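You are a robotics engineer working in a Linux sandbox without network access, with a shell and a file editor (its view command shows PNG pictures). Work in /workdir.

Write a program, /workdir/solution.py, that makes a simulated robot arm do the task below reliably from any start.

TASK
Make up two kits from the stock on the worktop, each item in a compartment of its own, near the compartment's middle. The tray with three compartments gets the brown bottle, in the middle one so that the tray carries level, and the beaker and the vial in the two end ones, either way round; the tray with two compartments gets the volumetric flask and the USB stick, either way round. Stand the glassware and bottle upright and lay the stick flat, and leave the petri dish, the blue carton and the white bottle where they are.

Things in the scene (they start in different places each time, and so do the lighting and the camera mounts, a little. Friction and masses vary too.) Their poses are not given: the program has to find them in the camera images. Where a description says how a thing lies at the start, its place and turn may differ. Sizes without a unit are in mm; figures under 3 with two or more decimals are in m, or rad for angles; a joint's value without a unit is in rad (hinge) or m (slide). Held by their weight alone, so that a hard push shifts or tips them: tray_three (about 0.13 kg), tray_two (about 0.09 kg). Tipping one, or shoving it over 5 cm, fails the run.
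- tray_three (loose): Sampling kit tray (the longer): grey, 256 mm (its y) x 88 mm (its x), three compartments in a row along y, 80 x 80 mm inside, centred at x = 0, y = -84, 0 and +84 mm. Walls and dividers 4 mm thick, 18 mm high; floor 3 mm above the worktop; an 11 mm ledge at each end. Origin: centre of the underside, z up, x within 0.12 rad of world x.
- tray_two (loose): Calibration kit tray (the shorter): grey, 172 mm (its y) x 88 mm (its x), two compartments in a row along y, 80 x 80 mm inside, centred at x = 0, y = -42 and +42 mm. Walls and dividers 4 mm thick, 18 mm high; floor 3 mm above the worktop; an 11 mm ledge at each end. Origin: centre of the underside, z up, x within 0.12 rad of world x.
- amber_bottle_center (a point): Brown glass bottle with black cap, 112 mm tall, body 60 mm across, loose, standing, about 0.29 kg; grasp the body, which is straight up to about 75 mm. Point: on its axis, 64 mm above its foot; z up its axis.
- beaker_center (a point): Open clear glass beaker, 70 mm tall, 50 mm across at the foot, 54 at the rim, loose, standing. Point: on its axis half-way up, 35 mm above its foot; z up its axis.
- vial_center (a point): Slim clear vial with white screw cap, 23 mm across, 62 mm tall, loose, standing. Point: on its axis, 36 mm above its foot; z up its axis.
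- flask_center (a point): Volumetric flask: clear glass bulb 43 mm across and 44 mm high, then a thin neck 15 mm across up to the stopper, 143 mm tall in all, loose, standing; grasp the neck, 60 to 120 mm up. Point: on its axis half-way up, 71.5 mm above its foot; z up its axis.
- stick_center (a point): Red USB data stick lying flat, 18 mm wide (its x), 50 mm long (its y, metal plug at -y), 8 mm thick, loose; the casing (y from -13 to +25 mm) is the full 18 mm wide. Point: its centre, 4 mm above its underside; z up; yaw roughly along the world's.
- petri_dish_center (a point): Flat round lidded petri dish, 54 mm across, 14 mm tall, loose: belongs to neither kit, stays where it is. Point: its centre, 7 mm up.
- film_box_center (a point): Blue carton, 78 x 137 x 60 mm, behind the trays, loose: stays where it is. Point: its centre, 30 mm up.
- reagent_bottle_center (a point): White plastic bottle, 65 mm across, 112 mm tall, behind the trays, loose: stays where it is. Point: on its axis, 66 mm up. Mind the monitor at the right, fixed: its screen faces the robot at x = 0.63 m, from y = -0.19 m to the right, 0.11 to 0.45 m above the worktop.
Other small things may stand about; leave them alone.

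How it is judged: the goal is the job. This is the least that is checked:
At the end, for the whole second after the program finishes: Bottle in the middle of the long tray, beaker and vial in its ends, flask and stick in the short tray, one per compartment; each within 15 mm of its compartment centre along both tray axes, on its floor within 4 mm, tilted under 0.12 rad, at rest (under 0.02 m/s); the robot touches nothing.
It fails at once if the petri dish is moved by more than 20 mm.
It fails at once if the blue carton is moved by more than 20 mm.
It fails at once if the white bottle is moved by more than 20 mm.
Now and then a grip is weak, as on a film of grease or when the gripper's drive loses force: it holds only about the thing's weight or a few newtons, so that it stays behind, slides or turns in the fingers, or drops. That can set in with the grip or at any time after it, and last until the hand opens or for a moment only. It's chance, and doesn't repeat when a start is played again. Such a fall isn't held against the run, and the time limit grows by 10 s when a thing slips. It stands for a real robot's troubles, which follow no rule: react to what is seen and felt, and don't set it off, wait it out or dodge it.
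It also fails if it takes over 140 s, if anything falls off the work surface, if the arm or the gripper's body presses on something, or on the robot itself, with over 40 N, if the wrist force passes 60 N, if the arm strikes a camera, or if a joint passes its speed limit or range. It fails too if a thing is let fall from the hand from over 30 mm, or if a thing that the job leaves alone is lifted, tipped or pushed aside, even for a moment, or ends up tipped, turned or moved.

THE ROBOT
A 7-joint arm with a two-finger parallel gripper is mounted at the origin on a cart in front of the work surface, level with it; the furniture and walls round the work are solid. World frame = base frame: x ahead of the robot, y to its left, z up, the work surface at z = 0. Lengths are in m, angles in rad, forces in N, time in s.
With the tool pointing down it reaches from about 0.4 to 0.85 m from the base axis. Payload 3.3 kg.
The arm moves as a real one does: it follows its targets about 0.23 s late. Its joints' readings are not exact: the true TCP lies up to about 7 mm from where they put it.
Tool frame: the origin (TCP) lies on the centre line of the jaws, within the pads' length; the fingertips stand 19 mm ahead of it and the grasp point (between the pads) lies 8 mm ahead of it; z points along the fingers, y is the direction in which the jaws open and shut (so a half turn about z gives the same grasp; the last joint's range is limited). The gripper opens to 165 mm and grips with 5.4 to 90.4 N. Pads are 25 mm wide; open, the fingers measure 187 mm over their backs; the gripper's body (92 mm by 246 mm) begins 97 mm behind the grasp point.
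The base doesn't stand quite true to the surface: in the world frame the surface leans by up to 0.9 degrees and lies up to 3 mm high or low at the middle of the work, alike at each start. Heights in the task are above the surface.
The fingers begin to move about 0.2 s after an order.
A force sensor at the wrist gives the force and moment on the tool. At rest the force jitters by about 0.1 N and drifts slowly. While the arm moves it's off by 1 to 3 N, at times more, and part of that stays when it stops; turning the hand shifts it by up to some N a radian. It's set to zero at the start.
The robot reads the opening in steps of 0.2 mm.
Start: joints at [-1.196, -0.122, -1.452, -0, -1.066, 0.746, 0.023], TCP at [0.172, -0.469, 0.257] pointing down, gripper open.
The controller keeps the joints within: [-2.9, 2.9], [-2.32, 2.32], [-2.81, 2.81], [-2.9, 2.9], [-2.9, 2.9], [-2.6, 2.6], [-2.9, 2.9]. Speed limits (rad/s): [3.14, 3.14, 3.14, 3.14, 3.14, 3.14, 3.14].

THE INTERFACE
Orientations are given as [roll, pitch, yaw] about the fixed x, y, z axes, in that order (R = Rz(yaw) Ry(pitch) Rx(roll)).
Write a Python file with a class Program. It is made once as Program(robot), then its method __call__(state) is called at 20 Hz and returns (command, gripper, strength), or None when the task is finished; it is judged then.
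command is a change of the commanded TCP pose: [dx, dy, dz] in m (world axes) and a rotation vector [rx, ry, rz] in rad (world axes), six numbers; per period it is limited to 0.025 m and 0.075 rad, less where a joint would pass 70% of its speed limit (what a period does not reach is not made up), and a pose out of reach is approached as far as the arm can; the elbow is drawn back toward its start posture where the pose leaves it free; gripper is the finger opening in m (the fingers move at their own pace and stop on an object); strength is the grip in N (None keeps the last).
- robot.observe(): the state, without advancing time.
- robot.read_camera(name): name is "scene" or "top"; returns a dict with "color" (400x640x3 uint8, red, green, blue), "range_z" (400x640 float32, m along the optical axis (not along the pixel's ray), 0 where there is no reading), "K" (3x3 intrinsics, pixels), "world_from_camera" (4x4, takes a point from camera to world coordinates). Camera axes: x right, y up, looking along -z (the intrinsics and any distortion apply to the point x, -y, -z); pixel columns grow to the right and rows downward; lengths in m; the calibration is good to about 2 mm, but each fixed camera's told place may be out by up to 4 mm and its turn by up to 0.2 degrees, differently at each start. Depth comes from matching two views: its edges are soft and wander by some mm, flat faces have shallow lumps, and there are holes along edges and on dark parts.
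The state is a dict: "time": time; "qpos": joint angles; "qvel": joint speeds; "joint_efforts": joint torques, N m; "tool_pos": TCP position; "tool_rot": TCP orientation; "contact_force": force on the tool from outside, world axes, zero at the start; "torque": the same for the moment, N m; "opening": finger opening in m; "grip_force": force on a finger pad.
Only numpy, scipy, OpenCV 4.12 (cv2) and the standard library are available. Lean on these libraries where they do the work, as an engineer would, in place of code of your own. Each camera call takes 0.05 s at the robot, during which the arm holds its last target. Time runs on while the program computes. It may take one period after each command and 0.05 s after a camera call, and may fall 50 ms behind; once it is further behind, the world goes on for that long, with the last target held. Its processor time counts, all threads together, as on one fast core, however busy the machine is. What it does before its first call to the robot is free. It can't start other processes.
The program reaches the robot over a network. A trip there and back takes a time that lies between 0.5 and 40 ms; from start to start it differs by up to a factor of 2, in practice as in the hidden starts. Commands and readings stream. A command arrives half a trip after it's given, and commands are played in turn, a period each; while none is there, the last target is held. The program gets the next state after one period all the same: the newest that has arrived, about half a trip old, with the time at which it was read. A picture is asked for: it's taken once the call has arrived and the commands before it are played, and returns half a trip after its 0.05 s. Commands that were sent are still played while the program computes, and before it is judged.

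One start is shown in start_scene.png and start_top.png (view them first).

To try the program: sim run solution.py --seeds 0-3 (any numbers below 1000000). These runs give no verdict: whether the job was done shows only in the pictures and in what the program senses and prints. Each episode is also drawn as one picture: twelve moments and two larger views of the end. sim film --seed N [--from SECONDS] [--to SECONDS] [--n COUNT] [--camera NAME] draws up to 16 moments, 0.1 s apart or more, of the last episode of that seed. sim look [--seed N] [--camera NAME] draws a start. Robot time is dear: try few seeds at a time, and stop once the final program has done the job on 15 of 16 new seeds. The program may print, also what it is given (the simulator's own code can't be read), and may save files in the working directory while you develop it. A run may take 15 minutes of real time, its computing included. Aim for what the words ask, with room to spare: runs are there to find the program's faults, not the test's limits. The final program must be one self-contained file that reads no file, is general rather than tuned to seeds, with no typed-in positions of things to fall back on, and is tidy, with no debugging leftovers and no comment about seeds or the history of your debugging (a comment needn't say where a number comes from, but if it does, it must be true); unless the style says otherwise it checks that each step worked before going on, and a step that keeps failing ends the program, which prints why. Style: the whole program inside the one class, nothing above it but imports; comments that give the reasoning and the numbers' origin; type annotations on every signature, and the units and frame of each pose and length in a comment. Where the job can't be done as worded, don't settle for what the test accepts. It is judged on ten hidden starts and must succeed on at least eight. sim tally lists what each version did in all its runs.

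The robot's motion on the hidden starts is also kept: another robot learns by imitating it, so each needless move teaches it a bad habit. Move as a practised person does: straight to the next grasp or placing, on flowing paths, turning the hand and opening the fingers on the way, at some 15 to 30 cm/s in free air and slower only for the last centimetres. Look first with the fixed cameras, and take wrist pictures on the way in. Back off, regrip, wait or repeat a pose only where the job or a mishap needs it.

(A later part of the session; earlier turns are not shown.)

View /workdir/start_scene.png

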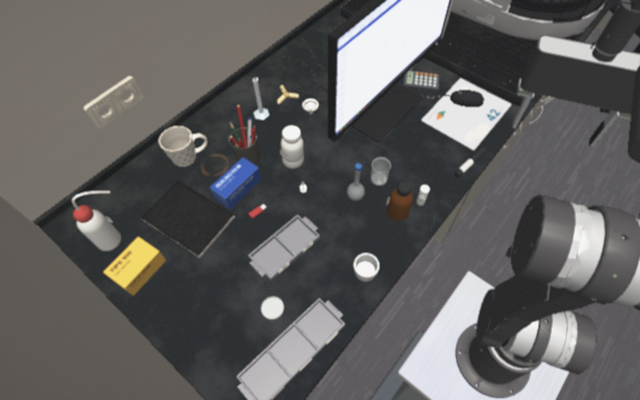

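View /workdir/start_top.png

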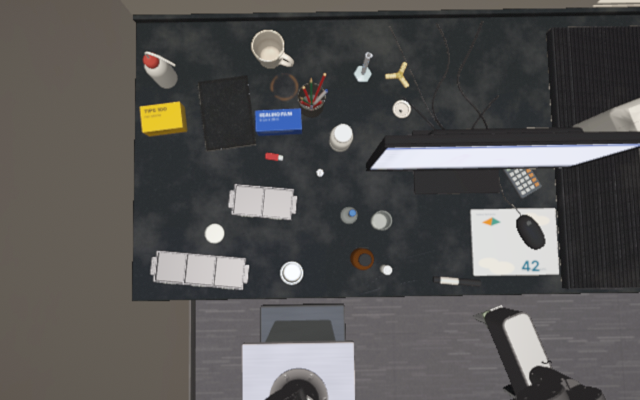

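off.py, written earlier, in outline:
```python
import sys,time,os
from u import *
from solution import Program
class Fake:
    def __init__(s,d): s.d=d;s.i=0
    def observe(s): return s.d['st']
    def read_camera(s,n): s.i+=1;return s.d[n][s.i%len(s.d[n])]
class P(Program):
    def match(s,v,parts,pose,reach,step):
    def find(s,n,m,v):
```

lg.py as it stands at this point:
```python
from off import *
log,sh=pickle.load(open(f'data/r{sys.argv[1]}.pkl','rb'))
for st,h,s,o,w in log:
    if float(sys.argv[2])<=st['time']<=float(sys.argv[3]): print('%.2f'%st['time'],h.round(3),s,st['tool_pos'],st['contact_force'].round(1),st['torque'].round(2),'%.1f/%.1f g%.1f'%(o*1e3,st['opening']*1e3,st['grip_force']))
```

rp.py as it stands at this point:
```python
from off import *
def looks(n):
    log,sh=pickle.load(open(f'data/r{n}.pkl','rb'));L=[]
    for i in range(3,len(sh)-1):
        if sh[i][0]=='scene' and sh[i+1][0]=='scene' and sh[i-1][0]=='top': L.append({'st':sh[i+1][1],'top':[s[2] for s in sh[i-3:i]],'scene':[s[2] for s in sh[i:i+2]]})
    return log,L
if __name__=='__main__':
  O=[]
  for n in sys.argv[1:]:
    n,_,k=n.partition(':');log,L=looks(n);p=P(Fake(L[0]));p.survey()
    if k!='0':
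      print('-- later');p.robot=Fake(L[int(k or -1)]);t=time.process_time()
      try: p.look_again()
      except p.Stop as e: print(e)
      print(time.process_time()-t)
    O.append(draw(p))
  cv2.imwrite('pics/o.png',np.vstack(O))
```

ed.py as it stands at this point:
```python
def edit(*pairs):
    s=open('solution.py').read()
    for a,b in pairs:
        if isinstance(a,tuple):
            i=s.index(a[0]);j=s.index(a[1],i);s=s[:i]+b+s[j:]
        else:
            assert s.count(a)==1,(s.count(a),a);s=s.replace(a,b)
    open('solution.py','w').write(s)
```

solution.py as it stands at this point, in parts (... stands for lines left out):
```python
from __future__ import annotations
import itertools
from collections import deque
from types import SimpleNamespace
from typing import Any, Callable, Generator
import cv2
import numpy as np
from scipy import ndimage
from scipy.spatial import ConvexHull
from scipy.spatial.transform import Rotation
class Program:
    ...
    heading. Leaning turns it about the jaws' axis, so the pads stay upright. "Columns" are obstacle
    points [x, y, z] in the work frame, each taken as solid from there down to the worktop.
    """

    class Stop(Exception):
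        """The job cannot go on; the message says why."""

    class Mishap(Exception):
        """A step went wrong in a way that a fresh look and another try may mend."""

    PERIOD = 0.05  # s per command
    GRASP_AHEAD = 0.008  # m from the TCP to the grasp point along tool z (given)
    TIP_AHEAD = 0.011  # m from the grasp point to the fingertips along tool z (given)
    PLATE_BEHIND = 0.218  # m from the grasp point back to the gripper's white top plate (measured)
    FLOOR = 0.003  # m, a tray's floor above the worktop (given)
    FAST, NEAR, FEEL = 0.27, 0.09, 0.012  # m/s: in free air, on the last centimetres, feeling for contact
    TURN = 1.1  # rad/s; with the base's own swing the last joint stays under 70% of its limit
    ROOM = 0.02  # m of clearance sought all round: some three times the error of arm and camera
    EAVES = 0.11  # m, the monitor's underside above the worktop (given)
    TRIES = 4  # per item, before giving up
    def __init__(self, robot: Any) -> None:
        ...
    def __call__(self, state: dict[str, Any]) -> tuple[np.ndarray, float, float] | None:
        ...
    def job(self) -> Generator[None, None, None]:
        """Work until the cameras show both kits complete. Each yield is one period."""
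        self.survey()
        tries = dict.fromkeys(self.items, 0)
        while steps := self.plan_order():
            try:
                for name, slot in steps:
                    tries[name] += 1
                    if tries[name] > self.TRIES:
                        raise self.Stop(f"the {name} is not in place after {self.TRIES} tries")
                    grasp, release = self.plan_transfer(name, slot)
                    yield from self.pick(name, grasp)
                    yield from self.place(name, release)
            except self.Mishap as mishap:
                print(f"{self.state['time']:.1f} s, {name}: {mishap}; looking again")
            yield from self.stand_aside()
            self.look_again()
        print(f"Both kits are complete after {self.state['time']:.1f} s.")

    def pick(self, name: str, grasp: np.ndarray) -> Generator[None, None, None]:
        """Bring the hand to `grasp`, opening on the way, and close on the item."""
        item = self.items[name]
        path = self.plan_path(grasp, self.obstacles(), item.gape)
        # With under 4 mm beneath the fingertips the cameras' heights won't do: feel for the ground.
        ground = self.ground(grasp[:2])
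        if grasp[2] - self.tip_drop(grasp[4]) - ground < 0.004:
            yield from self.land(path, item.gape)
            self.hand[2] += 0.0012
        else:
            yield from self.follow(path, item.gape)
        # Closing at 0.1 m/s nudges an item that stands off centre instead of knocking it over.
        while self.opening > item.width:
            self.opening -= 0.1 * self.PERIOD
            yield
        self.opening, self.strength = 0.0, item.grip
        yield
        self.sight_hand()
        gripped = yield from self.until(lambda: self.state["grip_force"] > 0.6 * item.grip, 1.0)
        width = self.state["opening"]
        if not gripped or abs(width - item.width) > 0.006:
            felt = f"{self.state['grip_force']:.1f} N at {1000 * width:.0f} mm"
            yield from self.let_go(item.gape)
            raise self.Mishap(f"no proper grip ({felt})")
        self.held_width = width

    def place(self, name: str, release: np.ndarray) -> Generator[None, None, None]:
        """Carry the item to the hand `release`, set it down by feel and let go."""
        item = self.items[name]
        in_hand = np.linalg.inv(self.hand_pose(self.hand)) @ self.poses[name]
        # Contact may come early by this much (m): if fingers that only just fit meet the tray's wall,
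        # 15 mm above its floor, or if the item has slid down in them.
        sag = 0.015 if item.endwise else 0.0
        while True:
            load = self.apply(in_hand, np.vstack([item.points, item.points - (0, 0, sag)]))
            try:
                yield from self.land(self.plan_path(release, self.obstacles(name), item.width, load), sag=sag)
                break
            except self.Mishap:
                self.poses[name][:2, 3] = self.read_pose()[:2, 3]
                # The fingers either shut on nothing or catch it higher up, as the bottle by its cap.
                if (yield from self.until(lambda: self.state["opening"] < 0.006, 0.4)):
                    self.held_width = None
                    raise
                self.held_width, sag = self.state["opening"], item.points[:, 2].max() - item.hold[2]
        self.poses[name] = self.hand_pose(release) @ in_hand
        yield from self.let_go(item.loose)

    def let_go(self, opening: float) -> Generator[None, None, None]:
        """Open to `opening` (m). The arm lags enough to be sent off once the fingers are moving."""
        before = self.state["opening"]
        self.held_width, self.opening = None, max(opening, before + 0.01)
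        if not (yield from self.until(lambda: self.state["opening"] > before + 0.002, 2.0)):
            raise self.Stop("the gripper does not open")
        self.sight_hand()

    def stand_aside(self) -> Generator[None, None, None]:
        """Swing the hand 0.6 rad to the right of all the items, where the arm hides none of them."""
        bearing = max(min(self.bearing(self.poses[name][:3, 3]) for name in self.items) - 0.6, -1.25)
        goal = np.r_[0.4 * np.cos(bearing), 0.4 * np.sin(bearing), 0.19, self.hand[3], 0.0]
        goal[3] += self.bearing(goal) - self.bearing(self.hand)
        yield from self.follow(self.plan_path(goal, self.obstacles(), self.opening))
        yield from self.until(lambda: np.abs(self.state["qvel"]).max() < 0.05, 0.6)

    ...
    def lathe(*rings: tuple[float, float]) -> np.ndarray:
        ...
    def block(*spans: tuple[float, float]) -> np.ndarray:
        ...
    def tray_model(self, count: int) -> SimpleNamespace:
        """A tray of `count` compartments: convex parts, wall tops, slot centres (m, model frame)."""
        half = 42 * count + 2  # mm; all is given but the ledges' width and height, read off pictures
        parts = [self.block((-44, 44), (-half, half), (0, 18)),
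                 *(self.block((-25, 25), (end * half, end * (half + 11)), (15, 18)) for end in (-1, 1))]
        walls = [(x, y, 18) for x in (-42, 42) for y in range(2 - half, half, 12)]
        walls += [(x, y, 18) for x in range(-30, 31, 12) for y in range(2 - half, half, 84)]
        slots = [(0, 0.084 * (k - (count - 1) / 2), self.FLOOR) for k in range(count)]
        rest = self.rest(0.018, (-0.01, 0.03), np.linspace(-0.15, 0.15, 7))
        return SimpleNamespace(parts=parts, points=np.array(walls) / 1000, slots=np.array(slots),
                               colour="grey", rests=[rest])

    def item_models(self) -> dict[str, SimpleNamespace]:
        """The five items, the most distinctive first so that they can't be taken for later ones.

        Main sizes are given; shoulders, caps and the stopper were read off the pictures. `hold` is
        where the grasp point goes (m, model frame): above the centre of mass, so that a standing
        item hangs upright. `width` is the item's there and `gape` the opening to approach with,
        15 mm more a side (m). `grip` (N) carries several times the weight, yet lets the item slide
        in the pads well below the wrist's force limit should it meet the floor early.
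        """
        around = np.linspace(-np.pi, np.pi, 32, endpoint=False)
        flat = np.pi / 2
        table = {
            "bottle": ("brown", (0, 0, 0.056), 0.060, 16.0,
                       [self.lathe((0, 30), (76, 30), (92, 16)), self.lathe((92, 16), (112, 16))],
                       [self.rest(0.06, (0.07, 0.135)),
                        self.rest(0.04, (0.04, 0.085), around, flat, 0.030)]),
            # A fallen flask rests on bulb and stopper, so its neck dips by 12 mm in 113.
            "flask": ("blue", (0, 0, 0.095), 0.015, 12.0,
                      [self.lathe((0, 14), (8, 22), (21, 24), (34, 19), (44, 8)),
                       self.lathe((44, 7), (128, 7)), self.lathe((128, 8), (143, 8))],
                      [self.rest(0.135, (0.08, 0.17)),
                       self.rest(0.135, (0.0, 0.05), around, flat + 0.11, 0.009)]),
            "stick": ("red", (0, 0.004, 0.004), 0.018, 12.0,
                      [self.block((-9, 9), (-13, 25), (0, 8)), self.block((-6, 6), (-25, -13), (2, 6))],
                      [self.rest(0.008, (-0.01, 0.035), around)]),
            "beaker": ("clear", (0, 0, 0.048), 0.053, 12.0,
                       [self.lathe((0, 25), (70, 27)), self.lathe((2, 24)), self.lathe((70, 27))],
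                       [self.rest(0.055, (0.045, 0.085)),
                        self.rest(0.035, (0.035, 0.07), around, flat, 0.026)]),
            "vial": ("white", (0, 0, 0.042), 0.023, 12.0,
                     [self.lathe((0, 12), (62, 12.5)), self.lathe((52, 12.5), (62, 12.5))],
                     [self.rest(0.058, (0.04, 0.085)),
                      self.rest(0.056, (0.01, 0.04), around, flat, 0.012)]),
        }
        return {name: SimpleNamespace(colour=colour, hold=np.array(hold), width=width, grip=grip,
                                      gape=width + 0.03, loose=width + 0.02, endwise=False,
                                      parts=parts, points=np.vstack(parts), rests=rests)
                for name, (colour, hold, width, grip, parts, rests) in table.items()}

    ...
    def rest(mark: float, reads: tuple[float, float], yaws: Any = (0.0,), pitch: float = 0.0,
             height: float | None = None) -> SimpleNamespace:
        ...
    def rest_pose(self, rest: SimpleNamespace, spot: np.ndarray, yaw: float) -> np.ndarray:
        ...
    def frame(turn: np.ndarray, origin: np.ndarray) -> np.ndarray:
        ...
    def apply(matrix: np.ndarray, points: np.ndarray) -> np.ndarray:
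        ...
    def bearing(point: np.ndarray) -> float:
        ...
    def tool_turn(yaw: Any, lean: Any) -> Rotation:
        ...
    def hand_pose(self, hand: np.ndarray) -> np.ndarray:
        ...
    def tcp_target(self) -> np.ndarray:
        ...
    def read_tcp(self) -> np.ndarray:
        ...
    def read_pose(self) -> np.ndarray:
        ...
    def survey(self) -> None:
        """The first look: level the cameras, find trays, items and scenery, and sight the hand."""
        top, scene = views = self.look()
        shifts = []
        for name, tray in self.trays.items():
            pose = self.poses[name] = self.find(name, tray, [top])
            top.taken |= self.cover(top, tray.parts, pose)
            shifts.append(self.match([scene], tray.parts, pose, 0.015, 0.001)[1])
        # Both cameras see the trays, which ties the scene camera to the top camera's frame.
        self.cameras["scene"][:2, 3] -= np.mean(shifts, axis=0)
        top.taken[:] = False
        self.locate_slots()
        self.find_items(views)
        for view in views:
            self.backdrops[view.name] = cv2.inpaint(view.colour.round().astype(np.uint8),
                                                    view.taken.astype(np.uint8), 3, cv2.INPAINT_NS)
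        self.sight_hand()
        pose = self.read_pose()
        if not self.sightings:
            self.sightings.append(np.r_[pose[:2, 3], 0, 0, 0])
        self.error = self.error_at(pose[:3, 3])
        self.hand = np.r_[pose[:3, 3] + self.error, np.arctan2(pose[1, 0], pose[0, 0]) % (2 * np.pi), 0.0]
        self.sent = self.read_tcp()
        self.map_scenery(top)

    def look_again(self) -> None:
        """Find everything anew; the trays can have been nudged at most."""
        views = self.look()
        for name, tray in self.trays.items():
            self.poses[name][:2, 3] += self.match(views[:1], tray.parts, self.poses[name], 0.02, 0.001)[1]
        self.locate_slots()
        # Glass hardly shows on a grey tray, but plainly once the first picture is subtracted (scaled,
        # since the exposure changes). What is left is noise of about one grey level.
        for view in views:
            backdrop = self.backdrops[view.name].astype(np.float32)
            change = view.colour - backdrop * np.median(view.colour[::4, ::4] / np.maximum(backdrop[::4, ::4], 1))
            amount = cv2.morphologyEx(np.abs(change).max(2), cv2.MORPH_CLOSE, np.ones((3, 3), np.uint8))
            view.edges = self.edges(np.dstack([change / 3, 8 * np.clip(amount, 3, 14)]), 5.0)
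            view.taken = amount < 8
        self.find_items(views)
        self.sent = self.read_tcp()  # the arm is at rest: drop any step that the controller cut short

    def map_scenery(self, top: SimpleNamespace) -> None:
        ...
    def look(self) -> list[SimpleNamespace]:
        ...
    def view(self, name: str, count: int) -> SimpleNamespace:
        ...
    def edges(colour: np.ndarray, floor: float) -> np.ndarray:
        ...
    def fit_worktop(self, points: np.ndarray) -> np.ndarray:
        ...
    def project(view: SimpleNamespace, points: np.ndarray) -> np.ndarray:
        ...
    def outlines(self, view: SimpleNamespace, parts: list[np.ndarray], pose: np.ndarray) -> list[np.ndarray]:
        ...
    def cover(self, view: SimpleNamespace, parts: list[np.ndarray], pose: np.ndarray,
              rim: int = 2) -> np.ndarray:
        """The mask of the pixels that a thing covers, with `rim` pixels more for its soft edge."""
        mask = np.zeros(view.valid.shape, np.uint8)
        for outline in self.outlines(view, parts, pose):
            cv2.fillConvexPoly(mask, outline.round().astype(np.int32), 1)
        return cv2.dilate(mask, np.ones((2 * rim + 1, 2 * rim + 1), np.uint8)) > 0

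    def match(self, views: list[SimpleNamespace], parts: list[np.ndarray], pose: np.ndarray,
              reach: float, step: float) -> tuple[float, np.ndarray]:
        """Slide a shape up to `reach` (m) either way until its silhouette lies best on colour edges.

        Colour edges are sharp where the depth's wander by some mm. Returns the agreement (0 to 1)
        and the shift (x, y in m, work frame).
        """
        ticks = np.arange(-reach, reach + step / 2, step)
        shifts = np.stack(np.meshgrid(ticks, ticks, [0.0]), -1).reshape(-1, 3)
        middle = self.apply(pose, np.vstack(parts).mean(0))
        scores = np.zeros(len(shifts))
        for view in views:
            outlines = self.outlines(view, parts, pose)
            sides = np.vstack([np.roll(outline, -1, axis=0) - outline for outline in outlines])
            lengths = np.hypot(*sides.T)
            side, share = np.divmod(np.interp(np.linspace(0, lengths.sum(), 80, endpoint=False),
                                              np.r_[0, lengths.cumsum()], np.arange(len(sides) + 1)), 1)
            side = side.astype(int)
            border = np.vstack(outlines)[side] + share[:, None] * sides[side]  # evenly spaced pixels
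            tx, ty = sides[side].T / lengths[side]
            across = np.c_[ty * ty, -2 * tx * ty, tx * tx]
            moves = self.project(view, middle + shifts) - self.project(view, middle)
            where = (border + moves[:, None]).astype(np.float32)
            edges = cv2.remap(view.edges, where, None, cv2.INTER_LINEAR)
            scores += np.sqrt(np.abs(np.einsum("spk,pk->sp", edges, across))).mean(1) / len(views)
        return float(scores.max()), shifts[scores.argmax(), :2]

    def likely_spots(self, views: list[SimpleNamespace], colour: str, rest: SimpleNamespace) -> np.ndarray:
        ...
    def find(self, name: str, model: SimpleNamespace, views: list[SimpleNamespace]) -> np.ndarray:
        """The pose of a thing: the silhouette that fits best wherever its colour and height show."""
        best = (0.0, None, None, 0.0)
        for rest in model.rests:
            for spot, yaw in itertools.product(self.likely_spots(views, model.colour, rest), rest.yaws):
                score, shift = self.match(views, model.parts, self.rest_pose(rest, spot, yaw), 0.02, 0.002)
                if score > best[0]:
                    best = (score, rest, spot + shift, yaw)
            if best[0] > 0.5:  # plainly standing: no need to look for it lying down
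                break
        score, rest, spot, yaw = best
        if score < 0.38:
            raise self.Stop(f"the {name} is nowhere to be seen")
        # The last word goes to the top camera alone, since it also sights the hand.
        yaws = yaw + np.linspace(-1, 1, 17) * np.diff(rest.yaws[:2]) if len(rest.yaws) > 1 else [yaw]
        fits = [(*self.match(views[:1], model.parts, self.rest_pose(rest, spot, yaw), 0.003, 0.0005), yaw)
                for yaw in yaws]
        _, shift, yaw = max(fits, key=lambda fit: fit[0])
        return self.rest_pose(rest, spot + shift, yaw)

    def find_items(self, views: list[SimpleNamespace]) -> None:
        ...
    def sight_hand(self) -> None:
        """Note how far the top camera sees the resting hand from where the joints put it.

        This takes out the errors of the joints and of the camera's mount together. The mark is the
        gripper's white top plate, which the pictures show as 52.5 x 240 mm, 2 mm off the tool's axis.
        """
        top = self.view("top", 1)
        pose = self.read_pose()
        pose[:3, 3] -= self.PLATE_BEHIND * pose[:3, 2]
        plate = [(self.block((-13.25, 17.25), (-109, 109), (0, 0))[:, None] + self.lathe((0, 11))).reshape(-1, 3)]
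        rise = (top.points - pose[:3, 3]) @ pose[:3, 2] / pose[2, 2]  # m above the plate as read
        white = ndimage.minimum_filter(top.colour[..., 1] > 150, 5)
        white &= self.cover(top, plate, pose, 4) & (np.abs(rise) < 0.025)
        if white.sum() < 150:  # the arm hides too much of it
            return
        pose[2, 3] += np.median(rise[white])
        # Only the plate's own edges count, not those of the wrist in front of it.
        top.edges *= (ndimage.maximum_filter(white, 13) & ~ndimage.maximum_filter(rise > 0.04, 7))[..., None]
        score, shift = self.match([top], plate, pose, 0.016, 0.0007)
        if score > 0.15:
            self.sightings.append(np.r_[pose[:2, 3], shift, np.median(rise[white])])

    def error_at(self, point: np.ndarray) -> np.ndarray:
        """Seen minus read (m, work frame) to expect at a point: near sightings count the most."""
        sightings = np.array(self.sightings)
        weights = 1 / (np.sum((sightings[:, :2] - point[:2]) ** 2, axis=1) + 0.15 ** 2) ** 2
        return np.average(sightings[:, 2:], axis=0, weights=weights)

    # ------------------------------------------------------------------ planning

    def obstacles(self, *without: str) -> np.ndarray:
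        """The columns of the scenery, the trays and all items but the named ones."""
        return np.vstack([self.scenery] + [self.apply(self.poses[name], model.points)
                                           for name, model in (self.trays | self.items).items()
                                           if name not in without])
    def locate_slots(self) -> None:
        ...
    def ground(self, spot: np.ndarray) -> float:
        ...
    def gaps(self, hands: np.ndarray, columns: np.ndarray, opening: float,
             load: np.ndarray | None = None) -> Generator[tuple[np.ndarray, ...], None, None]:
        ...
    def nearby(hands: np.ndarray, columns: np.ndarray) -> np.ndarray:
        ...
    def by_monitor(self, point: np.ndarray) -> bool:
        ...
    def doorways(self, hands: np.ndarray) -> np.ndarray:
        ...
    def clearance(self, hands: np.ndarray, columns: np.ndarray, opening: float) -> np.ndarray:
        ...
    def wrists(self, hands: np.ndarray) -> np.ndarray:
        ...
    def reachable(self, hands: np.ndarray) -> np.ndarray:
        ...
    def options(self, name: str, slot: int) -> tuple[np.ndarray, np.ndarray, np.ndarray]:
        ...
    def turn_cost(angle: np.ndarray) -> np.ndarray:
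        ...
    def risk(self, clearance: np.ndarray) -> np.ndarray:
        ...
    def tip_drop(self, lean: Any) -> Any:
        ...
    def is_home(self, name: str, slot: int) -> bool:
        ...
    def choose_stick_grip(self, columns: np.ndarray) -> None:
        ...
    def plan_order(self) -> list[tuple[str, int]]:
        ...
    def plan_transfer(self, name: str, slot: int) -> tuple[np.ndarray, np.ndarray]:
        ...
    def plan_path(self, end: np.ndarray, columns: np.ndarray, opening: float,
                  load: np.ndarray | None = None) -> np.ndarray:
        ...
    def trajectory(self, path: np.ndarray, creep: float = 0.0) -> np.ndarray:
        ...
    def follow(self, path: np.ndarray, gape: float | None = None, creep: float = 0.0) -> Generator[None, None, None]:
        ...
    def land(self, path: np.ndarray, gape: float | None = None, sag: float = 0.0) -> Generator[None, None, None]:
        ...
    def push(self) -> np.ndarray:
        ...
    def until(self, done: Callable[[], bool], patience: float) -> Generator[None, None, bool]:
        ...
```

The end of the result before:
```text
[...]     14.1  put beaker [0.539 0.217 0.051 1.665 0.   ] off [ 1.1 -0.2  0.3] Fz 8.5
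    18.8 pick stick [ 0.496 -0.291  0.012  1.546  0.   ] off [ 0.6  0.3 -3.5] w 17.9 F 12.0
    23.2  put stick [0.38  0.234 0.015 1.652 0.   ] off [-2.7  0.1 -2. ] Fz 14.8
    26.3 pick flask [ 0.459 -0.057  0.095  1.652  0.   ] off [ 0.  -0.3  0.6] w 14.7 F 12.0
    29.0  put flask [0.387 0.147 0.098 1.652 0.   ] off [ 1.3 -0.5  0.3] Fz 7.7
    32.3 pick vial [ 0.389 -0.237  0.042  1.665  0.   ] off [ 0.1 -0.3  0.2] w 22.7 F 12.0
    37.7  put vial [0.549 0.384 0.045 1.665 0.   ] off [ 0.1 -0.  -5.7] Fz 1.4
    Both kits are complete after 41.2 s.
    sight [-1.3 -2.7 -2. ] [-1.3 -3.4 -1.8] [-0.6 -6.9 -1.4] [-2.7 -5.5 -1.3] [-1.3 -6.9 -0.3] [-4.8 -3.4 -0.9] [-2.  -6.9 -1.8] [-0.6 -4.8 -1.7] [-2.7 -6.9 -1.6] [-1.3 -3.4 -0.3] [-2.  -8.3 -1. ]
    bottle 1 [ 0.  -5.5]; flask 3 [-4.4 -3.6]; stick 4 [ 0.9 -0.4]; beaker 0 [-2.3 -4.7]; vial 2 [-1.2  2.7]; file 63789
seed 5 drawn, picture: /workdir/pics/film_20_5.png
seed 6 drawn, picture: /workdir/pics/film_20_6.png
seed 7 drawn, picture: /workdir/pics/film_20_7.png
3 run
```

```bash
cd /workdir; cat > gl.py <<'E'
from off import *
for n in sys.argv[1:]:
    log,_=pickle.load(open(f'data/r{n}.pkl','rb'));last=None;print(n,end=': ')
    for st,h,s,o,w in log:
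        if w is None: last=None;continue
        c=np.r_[st['opening']*1e3,st['grip_force']]
        if last is None: print('|',end=' ')
        if last is None or (abs(c-last)>(.5,1)).any(): print('%.2f:%.1f/%.1f'%(st['time'],*c),end=' ');last=c
    print()
E
python3 gl.py 27495 63789 6466 84118; python3 lg.py 63789 4.4 8.7 | awk 'NR%3==0';python3 lg.py 63789 36.3 37.7| awk 'NR%2==0'; python3 rp.py 6466:1 84118 | grep -E "flask|beaker|tray"
python3 - <<'E'
from rp import *
O=[]
for n,k,it in ((6466,1,'flask'),(6466,1,'beaker'),(84118,1,'beaker'),(63789,1,'bottle')):
    _,L=looks(n);p=P(Fake(L[0]));sys.stdout=open('/dev/null','w');p.survey();r=[]
    for j in (0,1):
      if j: p.robot=Fake(L[k]);p.look_again()
      for v in p.V:
        c=p.project(v,p.poses[it][:3,3]+[0,0,.05]).astype(int)-30
        im=cv2.resize(v.colour[c[1]:c[1]+60,c[0]:c[0]+60,::-1].astype('u1'),None,fx=7,fy=7,interpolation=2)
        cv2.polylines(im,[((q-c+.5)*7).astype('i4') for q in p.outlines(v,p.items[it].parts,p.poses[it])],True,(0,255,0));r.append(im)
    O.append(np.hstack(r))
cv2.imwrite('pics/o.png',np.vstack(O))
E
```

View /workdir/pics/o.png

```text
27495: | 4.47:58.8/16.0 | 12.60:14.7/12.0 | 21.66:49.8/12.2 26.01:49.8/13.4 | 29.88:52.1/12.0 | 37.52:22.7/12.0 37.67:22.7/6.6 37.73:22.9/2.2 37.92:22.7/11.9 
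63789: | 4.40:59.3/16.0 | 11.51:52.1/12.0 | 18.82:17.9/12.0 19.48:18.0/4.3 | 26.27:14.7/12.0 | 32.28:22.7/12.0 
6466: | 4.50:52.1/12.0 | 11.93:17.9/12.0 | 18.18:59.0/16.0 | 24.35:22.7/12.0 | 30.45:14.7/12.0 | 42.61:14.7/12.0 
84118: | 4.62:52.3/12.0 | 11.64:59.0/16.0 | 19.15:22.7/12.0 | 26.56:14.7/12.0 | 33.89:17.9/12.2 
4.50 [ 0.402 -0.303  0.062  1.98   0.   ] [ 0.4027 -0.3005  0.0721] [ 0.4033 -0.3012  0.0667] [0.2 0.4 1.7] [ 0.05 -0.04 -0.  ] 0.0/59.3 g16.0
4.65 [ 0.403 -0.303  0.079  1.98   0.   ] [ 0.4025 -0.3001  0.0888] [ 0.403  -0.301   0.0667] [ 1.1 -0.9 -0.8] [-0.15 -0.25  0.  ] 0.0/59.3 g16.0
4.80 [ 0.404 -0.298  0.108  1.98   0.   ] [ 0.4034 -0.2946  0.1185] [ 0.3984 -0.2977  0.0721] [-2.2  1.5 -4.4] [ 0.14  0.2  -0.  ] 0.0/59.3 g16.0
4.95 [ 0.408 -0.28   0.14   1.98   0.   ] [ 0.407  -0.2769  0.1501] [ 0.4016 -0.2995  0.0929] [ 1.1 -1.3 -4.7] [-0.11 -0.14 -0.02] 0.0/59.3 g16.0
5.10 [ 0.415 -0.251  0.164  1.98   0.   ] [ 0.4136 -0.2471  0.1737] [ 0.4039 -0.2927  0.1224] [-0.3 -0.4 -2.7] [-0.12  0.06  0.01] 0.0/59.3 g16.0
5.25 [ 0.423 -0.215  0.182  1.98   0.   ] [ 0.4217 -0.2115  0.1919] [ 0.4091 -0.2727  0.1513] [ 1.5 -1.6 -1.8] [-0.1   0.03  0.01] 0.0/59.3 g16.0
5.40 [ 0.431 -0.18   0.201  1.98   0.   ] [ 0.4296 -0.1764  0.2106] [ 0.4161 -0.243   0.1743] [ 0.6 -1.2 -4.5] [-0.02  0.04 -0.01] 0.0/59.3 g16.0
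5.55 [ 0.44  -0.144  0.216  1.98   0.   ] [ 0.4378 -0.1406  0.2262] [ 0.4237 -0.209   0.194 ] [-0.4  0.5 -3.7] [0.01 0.03 0.  ] 0.0/59.3 g16.0
5.70 [ 0.449 -0.107  0.223  1.98   0.   ] [ 0.4465 -0.1028  0.2333] [ 0.4316 -0.1742  0.2124] [ 0.9 -1.5 -5.8] [-0.01  0.03  0.01] 0.0/59.3 g16.0
5.85 [ 0.458 -0.067  0.224  1.98   0.   ] [ 0.4557 -0.0634  0.2334] [ 0.4399 -0.1381  0.226 ] [-1.4 -1.1 -0.5] [0.01 0.03 0.01] 0.0/59.3 g16.0
6.00 [ 0.467 -0.028  0.224  1.98   0.   ] [ 0.465  -0.0239  0.2334] [ 0.4486 -0.1002  0.2326] [-0.  -1.  -3.5] [-0.    0.01  0.  ] 0.0/59.3 g16.0
6.15 [0.476 0.011 0.22  1.98  0.   ] [0.4741 0.0148 0.2295] [ 0.457  -0.0611  0.2355] [ 0.2  0.4 -3.7] [ 0.02 -0.    0.  ] 0.0/59.3 g16.0
6.30 [0.485 0.048 0.209 1.98  0.   ] [0.483  0.0521 0.2185] [ 0.4646 -0.022   0.2351] [-2.4 -0.9 -2.2] [0.03 0.04 0.02] 0.0/59.3 g16.0
6.45 [0.493 0.084 0.193 1.98  0.   ] [0.4917 0.0883 0.2024] [0.4736 0.0162 0.23  ] [ 0.5  1.1 -2.6] [0.04 0.02 0.01] 0.0/59.3 g16.0
6.60 [0.502 0.121 0.177 1.98  0.   ] [0.5004 0.1245 0.1865] [0.4827 0.0533 0.2189] [ 0.5 -1.4 -2.7] [0.02 0.02 0.01] 0.0/59.3 g16.0
6.75 [0.51  0.157 0.161 1.98  0.   ] [0.5092 0.1608 0.1707] [0.4913 0.0895 0.2043] [-1.6 -2.  -3.4] [ 0.03  0.03 -0.  ] 0.0/59.3 g16.0
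6.90 [0.519 0.193 0.145 1.98  0.   ] [0.5179 0.197  0.1548] [0.5    0.1257 0.1889] [-0.  -0.2 -3.7] [ 0.06  0.02 -0.  ] 0.0/59.3 g16.0
7.05 [0.527 0.229 0.129 1.98  0.   ] [0.5266 0.2332 0.139 ] [0.5088 0.1619 0.1732] [-2.7  1.3 -1.9] [ 0.04  0.02 -0.  ] 0.0/59.3 g16.0
7.20 [0.535 0.263 0.115 1.98  0.   ] [0.5346 0.2664 0.1245] [0.5176 0.1981 0.1576] [-0.4 -1.2 -1.3] [0.01 0.07 0.01] 0.0/59.3 g16.0
7.35 [0.541 0.288 0.103 1.98  0.   ] [0.5407 0.2916 0.1124] [0.5259 0.2336 0.1421] [ 1.9  2.1 -4.2] [ 0.09  0.   -0.  ] 0.0/59.1 g16.0
7.50 [0.544 0.299 0.09  1.98  0.   ] [0.5435 0.3027 0.0996] [0.5332 0.2658 0.1281] [-0.7  0.5 -4.1] [ 0.1  -0.04  0.01] 0.0/59.1 g16.0
7.65 [0.544 0.301 0.076 1.98  0.   ] [0.5441 0.3045 0.0854] [0.5381 0.2898 0.1149] [ 1.1  1.8 -4.4] [ 0.12 -0.02  0.  ] 0.0/59.1 g16.0
7.80 [0.544 0.3   0.066 1.98  0.   ] [0.5442 0.3041 0.0756] [0.5418 0.3003 0.1009] [-0.2  0.7 -4.1] [0.1  0.09 0.  ] 0.0/59.1 g16.0
7.95 [0.544 0.3   0.062 1.98  0.   ] [0.5442 0.3041 0.0711] [0.5449 0.3036 0.0888] [ 0.2  0.4 -3.3] [ 0.07 -0.01  0.01] 0.0/59.1 g16.0
8.10 [0.544 0.3   0.06  1.98  0.   ] [0.5442 0.3041 0.0696] [0.5449 0.3025 0.0784] [-0.6  0.6 -4. ] [0.06 0.04 0.01] 0.0/59.1 g16.0
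8.25 [0.544 0.3   0.067 1.98  0.   ] [0.5442 0.3041 0.0764] [0.5451 0.3024 0.0764] [-1.8 -2.  12.3] [-0.54  0.43 -0.01] 80.0/59.1 g16.0
8.40 [0.544 0.3   0.067 1.98  0.   ] [0.5442 0.3041 0.0764] [0.5451 0.3024 0.0764] [-3.6 -1.6 17.2] [-0.41  0.89 -0.  ] 80.0/59.1 g16.0
8.55 [0.544 0.3   0.069 1.98  0.   ] [0.5441 0.3041 0.0783] [0.5461 0.3028 0.0759] [-0.3  0.4  0.6] [0.03 0.04 0.  ] 80.0/69.9 g0.0
36.38 [0.549 0.384 0.043 1.665 0.   ] [0.5495 0.3914 0.0519] [0.5495 0.3911 0.0567] [-0.3  0.2 -0.3] [ 0.01  0.03 -0.01] 0.0/22.7 g12.0
36.48 [0.549 0.384 0.042 1.665 0.   ] [0.5495 0.3914 0.0507] [0.5495 0.3911 0.0553] [ 0.1 -0.7  1. ] [-0.02  0.03  0.01] 0.0/22.7 g12.0
36.58 [0.549 0.384 0.041 1.665 0.   ] [0.5495 0.3914 0.0495] [0.5495 0.3911 0.0542] [-0.7 -0.6  1.3] [ 0.01  0.05 -0.  ] 0.0/22.7 g12.0
36.68 [0.549 0.384 0.04  1.665 0.   ] [0.5496 0.3914 0.0484] [0.5496 0.3912 0.0529] [ 0.  -0.4  1.1] [0.01 0.06 0.01] 0.0/22.7 g12.0
36.78 [0.549 0.384 0.039 1.665 0.   ] [0.5496 0.3914 0.0478] [0.5496 0.3912 0.0515] [-0.4 -0.1  1.2] [ 0.01  0.04 -0.01] 0.0/22.7 g12.0
36.88 [0.549 0.384 0.039 1.665 0.   ] [0.5496 0.3914 0.0474] [0.5496 0.3912 0.0502] [-0.7 -0.3  1.4] [0.02 0.03 0.01] 0.0/22.7 g12.0
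36.98 [0.549 0.384 0.039 1.665 0.   ] [0.5496 0.3914 0.0474] [0.5496 0.3912 0.0492] [ 0.  -0.1  1.3] [ 0.03  0.01 -0.  ] 0.0/22.7 g12.0
37.08 [0.549 0.384 0.039 1.665 0.   ] [0.5496 0.3914 0.0474] [0.5496 0.3912 0.0486] [ 0.  -0.6  1.3] [ 0.02 -0.02  0.01] 0.0/22.7 g12.0
37.18 [0.549 0.384 0.039 1.665 0.   ] [0.5496 0.3914 0.0474] [0.5496 0.3912 0.0483] [ 0.1 -0.4  1. ] [ 0.02 -0.01 -0.01] 0.0/22.7 g12.0
37.28 [0.549 0.384 0.039 1.665 0.   ] [0.5496 0.3914 0.0474] [0.5496 0.3912 0.0481] [-0.1 -0.5  1. ] [-0.    0.03 -0.  ] 43.0/22.7 g12.0
37.38 [0.549 0.384 0.039 1.665 0.   ] [0.5496 0.3914 0.0474] [0.5496 0.3912 0.0481] [-0.2 -0.4  1. ] [0.   0.04 0.01] 43.0/22.7 g12.0
37.48 [0.549 0.384 0.039 1.665 0.   ] [0.5496 0.3914 0.0474] [0.5496 0.3912 0.048 ] [-0.  -0.5  1.1] [0.01 0.05 0.01] 43.0/22.7 g12.0
37.58 [0.549 0.384 0.041 1.665 0.   ] [0.5495 0.3914 0.0493] [0.5498 0.3914 0.0478] [ 0.1 -0.4 -0.3] [0.05 0.   0.  ] 43.0/33.5 g0.0
  long tray [0.631  0.1065 0.    ] up 1.0 n 175 best 0.67 other 0.52
  short tray [0.463  0.2925 0.    ] up 1.0 n 70 best 0.64 other 0.45
  flask [ 0.522 -0.307  0.   ] up 1.0 n 4 best 0.68 other 0.00
  beaker [ 0.428 -0.308  0.   ] up 1.0 n 25 best 0.78 other 0.45
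  flask [0.4645 0.3285 0.003 ] up 1.0 n 2 best 0.47 other 0.00
  beaker [0.6255 0.1835 0.003 ] up 1.0 n 13 best 0.66 other 0.28
  long tray [0.444  0.1425 0.    ] up 1.0 n 182 best 0.66 other 0.51
  short tray [0.6055 0.251  0.    ] up 1.0 n 77 best 0.66 other 0.45
  flask [ 0.466  -0.1815  0.    ] up 1.0 n 4 best 0.65 other 0.29
  beaker [ 0.505  -0.3205  0.    ] up 1.0 n 33 best 0.68 other 0.48
  flask [0.607 0.206 0.003] up 1.0 n 2 best 0.48 other 0.00
  beaker [0.4525 0.051  0.003 ] up 1.0 n 13 best 0.69 other 0.36
```

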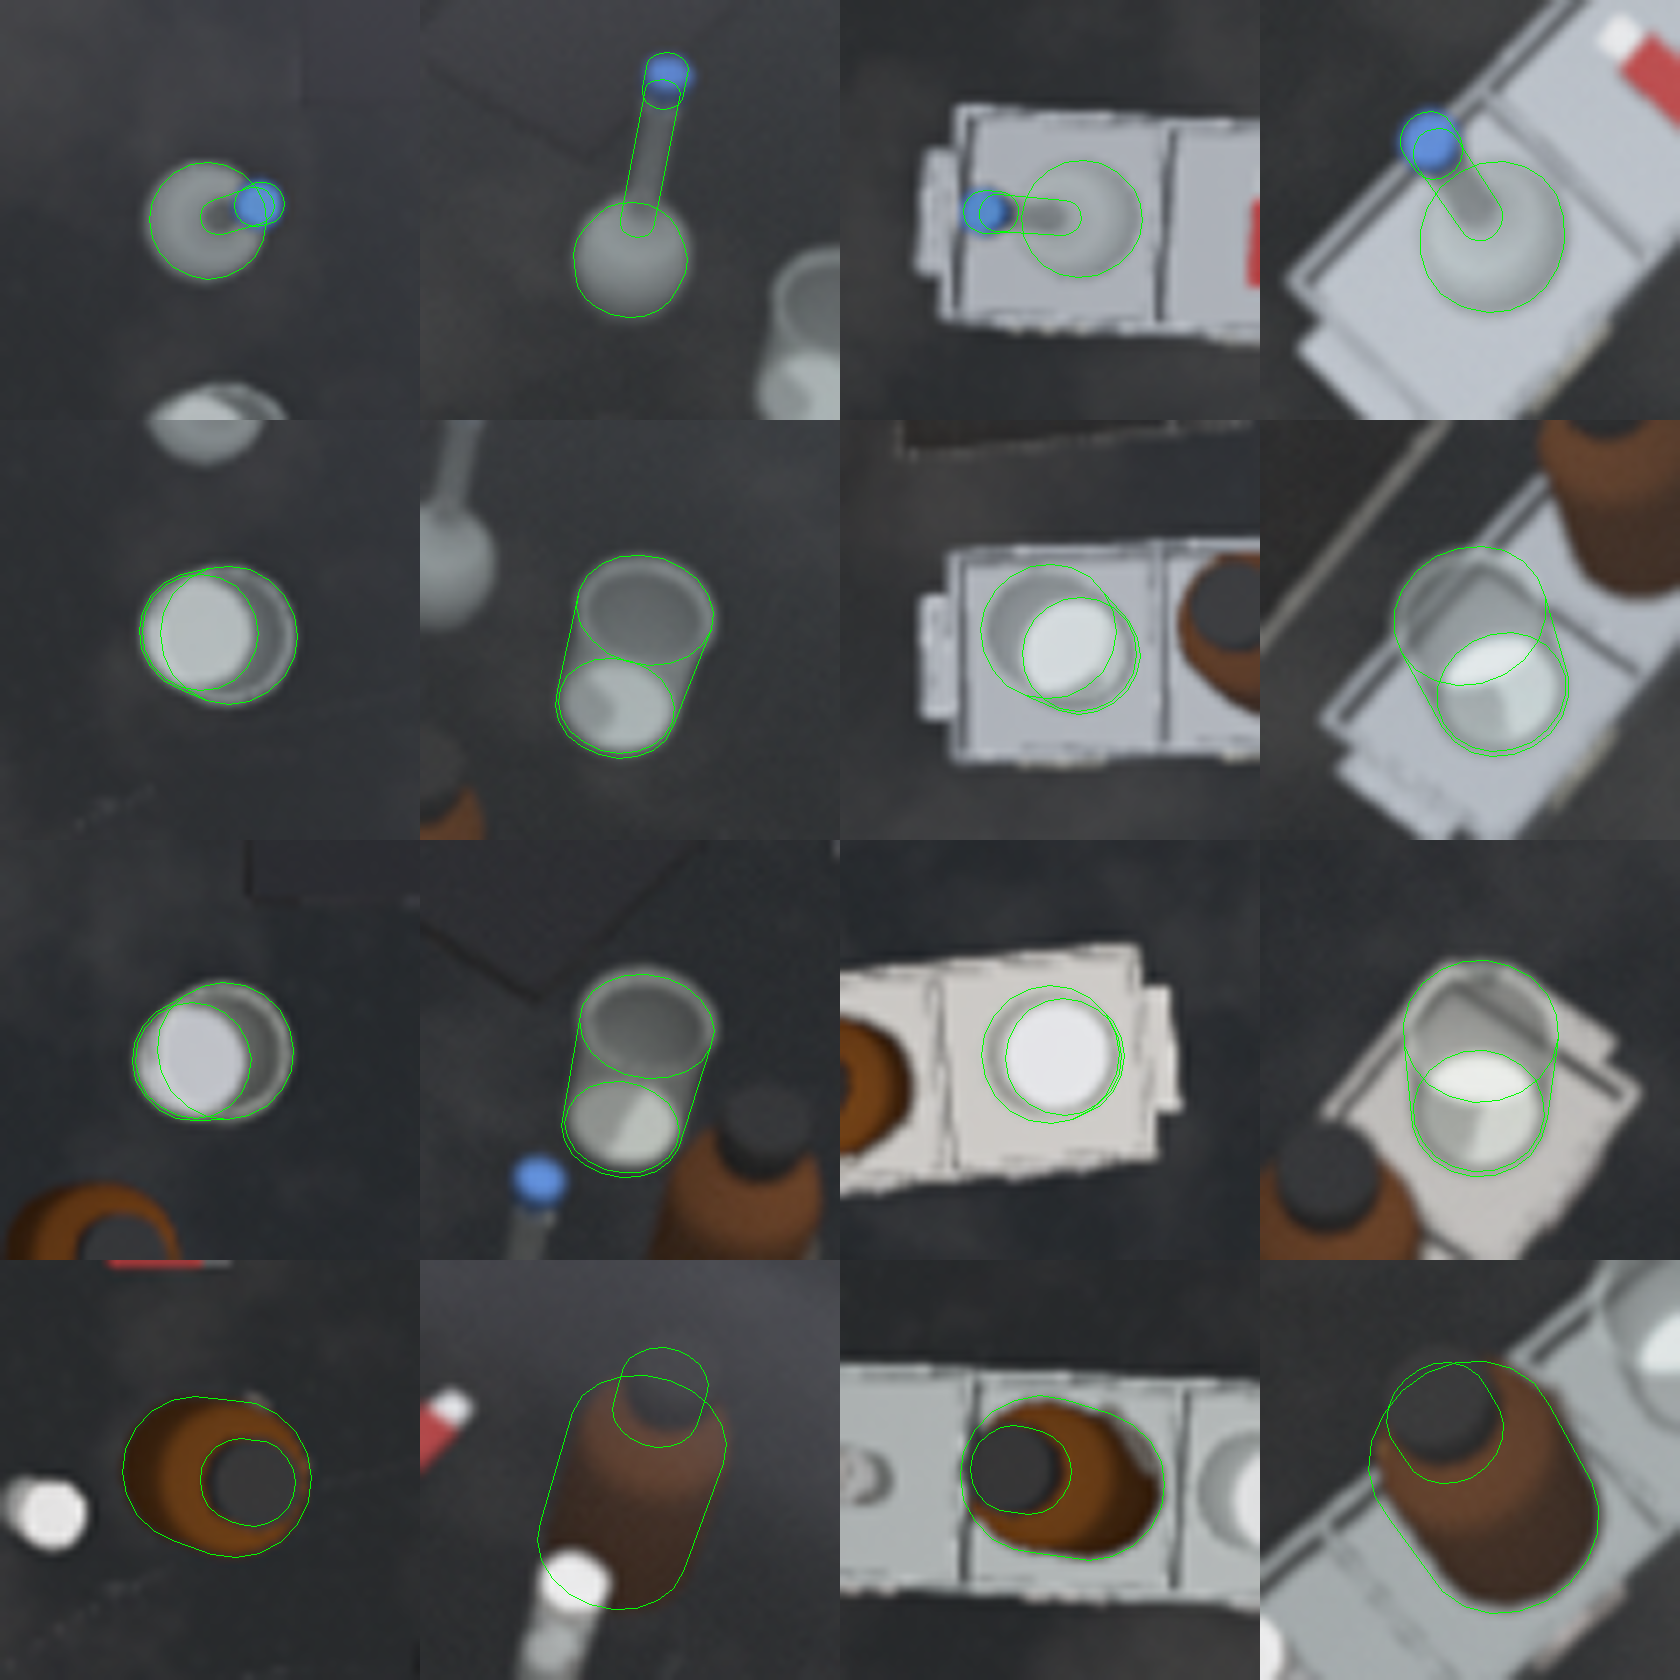

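```bash
cd /workdir; python3 - <<'E'
from ed import edit
edit(("*(self.block((-25, 25), (end * half, end * (half + 11)), (15, 18)) for end in (-1, 1))]","self.block((-25, 25), (-half - 11, half + 11), (15, 18))]"),
('colour="grey", rests=[rest])','colour="grey", plain=True, rests=[rest])'),
("parts=parts, points=np.vstack","plain=False, parts=parts, points=np.vstack"),
("self.match([scene], tray.parts,","self.match([scene], tray,"),("self.match(views[:1], tray.parts,","self.match(views[:1], tray,"),
("self.match(views, model.parts,","self.match(views, model,"),("self.match(views[:1], model.parts,","self.match(views[:1], model,"),
("self.match([top], plate,","self.match([top], SimpleNamespace(parts=plate, plain=False),"),
(("    def match(","              reach:"),'''    def border(self, view: SimpleNamespace, model: SimpleNamespace,
               pose: np.ndarray) -> tuple[np.ndarray, np.ndarray]:
        """Evenly spaced pixels on the edges that a thing should show, and their directions.

        A `plain` thing, opaque and of one colour, shows no edge where one part crosses another.
        """
        outlines = self.outlines(view, model.parts, pose)
        sides = np.vstack([np.roll(outline, -1, axis=0) - outline for outline in outlines])
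        lengths = np.hypot(*sides.T)
        stations = np.linspace(0, lengths.sum(), 200 if model.plain else 80, endpoint=False)
        side, share = np.divmod(np.interp(stations, np.r_[0, lengths.cumsum()], np.arange(len(sides) + 1)), 1)
        side = side.astype(int)
        pixels = np.vstack(outlines)[side] + share[:, None] * sides[side]
        shown = np.ones(len(pixels), bool)
        for outline in outlines if model.plain else ():
            shown &= [cv2.pointPolygonTest(outline, pixel, True) < 0.3 for pixel in pixels.tolist()]
        return pixels[shown], (sides[side] / lengths[side, None])[shown]

    def match(self, views: list[SimpleNamespace], model: SimpleNamespace, pose: np.ndarray,
'''),
("np.vstack(parts).mean(0))","np.vstack(model.parts).mean(0))"),
(("            outlines = self.outlines(view, parts","            across ="),'''            border, directions = self.border(view, model, pose)
            tx, ty = directions.T
'''))
E
cat > sg.py <<'E'
from rp import *
import glob
R=[]
for k,f in enumerate(sorted(glob.glob('data/r*.pkl'))):
    n=f[6:-4];log,L=looks(n);sh=pickle.load(open(f,'rb'))[1];p=Program(Fake(L[0]));p.survey();s0=p.slots.copy()
    v=p.look()[0];sc=[round(p.match([v],t,p.poses[m],0,.001)[0],2) for m,t in p.trays.items()]
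    for i,(c,st,fr) in enumerate(sh):
        if i<5 or c!='top' or any(s[0]=='scene' for s in sh[i:i+4]): continue
        p.robot=Fake({'st':st,'top':[fr]});m=len(p.sightings);p.sight_hand()
        if len(p.sightings)>m and abs(st['tool_rot'][1])<.1: R.append(np.r_[k,st['tool_rot'][2],p.sightings[-1]])
    if len(L)>1:
        p.robot=Fake(L[1]);p.look_again();print(n,sc,((p.slots-s0)[[0,3],:2]*1e3).round(1).ravel(),[(min(p.poses[m][:2,3]-p.slots[:,:2],key=np.linalg.norm)*1e3).round().tolist() for m in p.items])
R=np.array(R);k,yaw,x,y=R[:,:4].T
A=np.c_[x-.45,y,np.cos(yaw),np.sin(yaw),x<.2,k[:,None]==np.unique(k)]
for j in (4,5,6):
    c=np.linalg.lstsq(A,R[:,j]*1e3,rcond=None)[0];print(c[:5].round(1),c[5:].mean().round(1),np.std(A@c-R[:,j]*1e3).round(2))
E
python3 sg.py
```

```text
27495 [0.85, 0.79] [ 0.  0. -6. -1.] [[3.0, -1.0], [-1.0, -3.0], [2.0, 4.0], [-1.0, -1.0], [-2.0, 4.0]]
52754 [0.79, 0.78] [0. 0. 4. 1.] [[0.0, -2.0], [-2.0, -6.0], [-1.0, -3.0], [-2.0, -5.0], [2.0, -1.0]]
59478 [0.86, 0.82] [0. 0. 5. 0.] [[-0.0, 0.0], [-4.0, -4.0], [0.0, -5.0], [-1.0, -3.0], [-1.0, -0.0]]
63789 [0.78, 0.82] [0. 0. 4. 1.] [[0.0, -6.0], [-5.0, -3.0], [0.0, -1.0], [-2.0, -5.0], [-1.0, 2.0]]
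6466 [0.8, 0.79] [0. 0. 0. 6.] [[-1.0, -4.0], [0.0, -12.0], [0.0, -4.0], [-0.0, -8.0], [-0.0, -3.0]]
69308 [0.81, 0.79] [0. 0. 3. 1.] [[-4.0, -4.0], [-2.0, -7.0], [-3.0, -4.0], [-3.0, -3.0], [-1.0, -2.0]]
74697 [0.82, 0.76] [0. 0. 3. 1.] [[5.0, -2.0], [-3.0, -5.0], [-3.0, -7.0], [0.0, -3.0], [-3.0, 4.0]]
7868 [0.77, 0.81] [0. 0. 0. 0.] [[3.0, -6.0], [0.0, -1.0], [-4.0, -13.0], [-2.0, 1.0], [1.0, 4.0]]
80223 [0.78, 0.79] [0. 0. 0. 0.] [[-1.0, 0.0], [-3.0, 0.0], [1.0, 2.0], [-1.0, -1.0], [-3.0, 1.0]]
84118 [0.8, 0.8] [0. 0. 4. 1.] [[-3.0, -2.0], [0.0, -5.0], [-2.0, -2.0], [2.0, -8.0], [4.0, -0.0]]
96723 [0.82, 0.78] [0. 0. 0. 0.] [[-2.0, -1.0], [-2.0, -7.0], [2.0, -3.0], [-2.0, -1.0], [-1.0, 4.0]]
[-3.2  5.  -2.2 -0.2 -0.2] -0.5 1.02
[-4.1 -3.8 -0.4 -2.  -1.3] -2.0 0.86
[ 0.5  0.4 -0.5 -0.4  0.1] -3.5 0.8
```

```bash
cd /workdir; python3 - <<'E'
from ed import edit
edit(("(-13.25, 17.25)","(-15.25, 15.25)"),("52.5 x 240 mm, 2 mm off the tool's axis.","52.5 x 240 mm with 11 mm corners."),
(('        """Seen minus read (m, work frame) to expect',"    # ------------------------------------------------------------------ planning"),
'''        """Seen minus read (m, work frame) to expect at a point: near sightings count the most.

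        The error changes by a few mm per m across the worktop; the slopes were fitted to sightings.
        """
        sightings = np.array(self.sightings)
        away = point[:2] - sightings[:, :2]
        expected = sightings[:, 2:] + away @ ((-0.003, -0.004, 0), (0.005, -0.004, 0))
        return np.average(expected, axis=0, weights=(np.sum(away ** 2, axis=1) + 0.15 ** 2) ** -2)

'''),
(("        # With under 4 mm beneath","        else:\n            yield from self.follow(path, item.gape)"),'''        if self.is_low(grasp):  # the cameras' heights are too rough for this: feel for the ground
            yield from self.land(path, item.gape)
            yield from self.ease_off(0.002)
'''),
("        yield from self.let_go(item.loose)\n","""        if self.is_low(release):
            yield from self.ease_off(0.001)
        yield from self.let_go(item.loose)

    def is_low(self, hand: np.ndarray) -> bool:
        \"\"\"Whether a hand has less than 4 mm beneath its fingertips.\"\"\"
        return bool(hand[2] - self.tip_drop(hand[4]) - self.ground(hand[:2]) < 0.004)

    def ease_off(self, rise: float) -> Generator[None, None, None]:
        \"\"\"Lift by `rise` (m) just ahead of the fingers' move: tips that bear on a tray would drag it.\"\"\"
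        self.hand[2] += rise
        for _ in range(4):
            yield
"""),
("            yield from self.stand_aside()\n            self.look_again()\n","""            try:  # 0.6 rad to the right of the items the arm hides none, unless one has rolled there
                yield from self.stand_aside(min(self.bearing(self.poses[name][:, 3]) for name in self.items) - 0.6)
                self.look_again()
            except self.Unseen:
                yield from self.stand_aside(self.PARKED)
                self.look_again()
"""),
("    class Mishap(",'''    class Unseen(Stop):
        """A tray or an item is not to be found in the pictures."""

    class Mishap('''),
('raise self.Stop(f"the {name} is nowhere','raise self.Unseen(f"the {name} is nowhere'),
("    TRIES = 4","    PARKED = -1.25  # rad, the bearing at which the arm is clear of the worktop, as at the start\n    TRIES = 4"),
(("    def stand_aside","        goal = np.r_[0.4"),'''    def stand_aside(self, bearing: float) -> Generator[None, None, None]:
        """Withdraw the hand, above all the items, to `bearing` (rad, work frame) and come to rest."""
        bearing = max(bearing, self.PARKED)
'''),
("if best[0] > 0.5:","if best[0] > 0.45:"),("if score < 0.38","if score < 0.35"),
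)
E
cat > drop.txt <<'E'
Dev=Program
class Program(Dev):
    todo=dict(DROPS);t0=None
    def place(s,n,g):
        if n in s.todo: s.t0=s.state['time']+s.todo.pop(n);s.w=s.held_width
        yield from super().place(n,g)
    def find(s,n,m,v):
        p=super().find(n,m,v)
        if p[2,2]<.9: print('LYING',n,p[:3,3],p[:3,2])
        return p
    def __call__(s,st):
        r=super().__call__(st)
        if r is not None and s.t0 and s.t0<st['time']<s.t0+.25: return r[0],s.w+.006,r[2]
        return r
E
cat > dr.sh <<'E'
cat solution.py tail.txt drop.txt | sed "s/DROPS/$2/" > drop_test.py; sim run drop_test.py --seeds $1
E
sh dr.sh 1 "flask=1.0,vial=1.0"; sh dr.sh 2 "bottle=0.9,beaker=1.1,stick=1.0"
```

```text
seed 1: ran (67.17 s, 7.25 s of it while the program computed)
  peaks (forces smoothed over 0.04 s; joint_speed as a share of its limit): {'wrist_N': 22.12, 'joint_speed': 0.7}
  printed:
    5.3 pick stick [ 0.469 -0.386  0.012  0.761  0.   ] off [-1.7  0.8 -1.2] w 17.9 F 12.0
    9.9  put stick [0.58  0.186 0.015 1.471 0.   ] off [-1.8 -0.2 -2.1] Fz 7.2
    12.9 pick flask [ 0.582 -0.078  0.095  1.471  0.   ] off [ 0.1 -0.2  0.3] w 14.7 F 12.0
    14.5 s, flask: it slipped from the fingers; looking again
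    21.5 pick beaker [ 0.378 -0.236  0.048  0.54   0.   ] off [-0.3 -0.5  0.1] w 52.3 F 12.0
    25.3  put beaker [0.456 0.205 0.051 1.011 0.   ] off [ 0.6 -0.3 -0.4] Fz 9.1
    28.2 pick bottle [ 0.462 -0.046  0.056  1.011  0.   ] off [ 0.3 -0.3 -0.1] w 59.3 F 16.0
    31.5  put bottle [0.45  0.288 0.059 1.168 0.   ] off [ 0.6  0.2 -0. ] Fz 8.3
    34.4 pick flask [0.581 0.105 0.095 1.157 0.   ] off [-0.3 -0.2 -0.2] w 14.7 F 12.0
    36.9  put flask [0.594 0.27  0.098 1.157 0.   ] off [ 0.4 -0.4 -0.3] Fz 7.5
    40.5 pick vial [ 0.393 -0.143  0.042  1.168  0.   ] off [-0.2 -0.3 -0.1] w 22.7 F 12.0
    42.1 s, vial: it slipped from the fingers; looking again
    LYING vial [0.3766 0.1069 0.012 ] [-0.6895  0.7242  0.    ]
    53.4 pick vial [ 0.348  0.137  0.015  5.473 -0.3  ] off [-0.3 -0.8 -1.8] w 22.7 F 12.0
    58.5  put vial [0.442 0.371 0.045 3.525 1.271] off [-19.9 -47.5  -0.1] Fz 22.9
    LYING vial [0.5622 0.2144 0.015 ] [-0.0491 -0.9988  0.    ]
    Stopped: there is no room for the hand to move the vial
    sight [-4.1  2.9 -6.4] [-4.8  2.9 -6.1] [-0.6  0.1 -5.4] [-3.4  1.5 -6.3] [-4.1  2.2 -5.9] [-2.7  0.8 -5.2] [-2.   0.8 -6.9] [-2.   0.8 -4.9] [-1.3  0.8 -4. ] [-2.7  2.2 -5.2] [-1.3  2.2 -2.9] [-3.4  7.1 -3.2]
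    bottle 1 [11.  -7.5]; flask 4 [-1.2  2.7]; stick 3 [-1.3 -0.7]; beaker 0 [-1.8 -0.2]; vial 3 [-23.6  28.2]; file 80223
seed 1 drawn, picture: /workdir/pics/film_21_1.png
1 run
seed 2: stopped at 43.08 s: the force at the wrist passed 60 N (43.08 s, 4.17 s of it while the program computed)
  peaks (forces smoothed over 0.04 s; joint_speed as a share of its limit): {'wrist_N': 60.22, 'joint_speed': 0.27}
  printed:
    4.3 pick flask [ 0.408 -0.295  0.095  1.997  0.   ] off [-0.2 -0.6  1. ] w 14.7 F 12.0
    8.6  put flask [0.543 0.272 0.098 1.997 0.   ] off [ 0.5 -0.5 -0.3] Fz 9.3
    12.2 pick beaker [ 0.518 -0.175  0.048  2.344  0.   ] off [-0.  -0.4  0.9] w 52.3 F 12.0
    14.1 s, beaker: it slipped from the fingers; looking again
    LYING beaker [ 0.6984 -0.014   0.026 ] [-0.6532 -0.7572  0.    ]
    22.6 pick stick [ 0.478 -0.315  0.012  1.227  0.   ] off [-1.7  0.4  0.3] w 17.9 F 12.0
    24.2 s, stick: it slipped from the fingers; looking again
    LYING beaker [0.6491 0.0283 0.026 ] [-0.6895 -0.7242  0.    ]
    31.3 pick vial [ 0.519 -0.254  0.042  0.459  0.   ] off [-0.1 -0.4  0.1] w 22.7 F 12.0
    35.3  put vial [0.382 0.306 0.045 1.244 0.   ] off [ 0.9 -0.1  0.3] Fz 11.6
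    38.5 pick bottle [ 0.542 -0.02   0.056  0.773  0.   ] off [ 0.1 -0.2 -0.2] w 59.1 F 16.0
seed 2 drawn, picture: /workdir/pics/film_22_2.png
1 run
```

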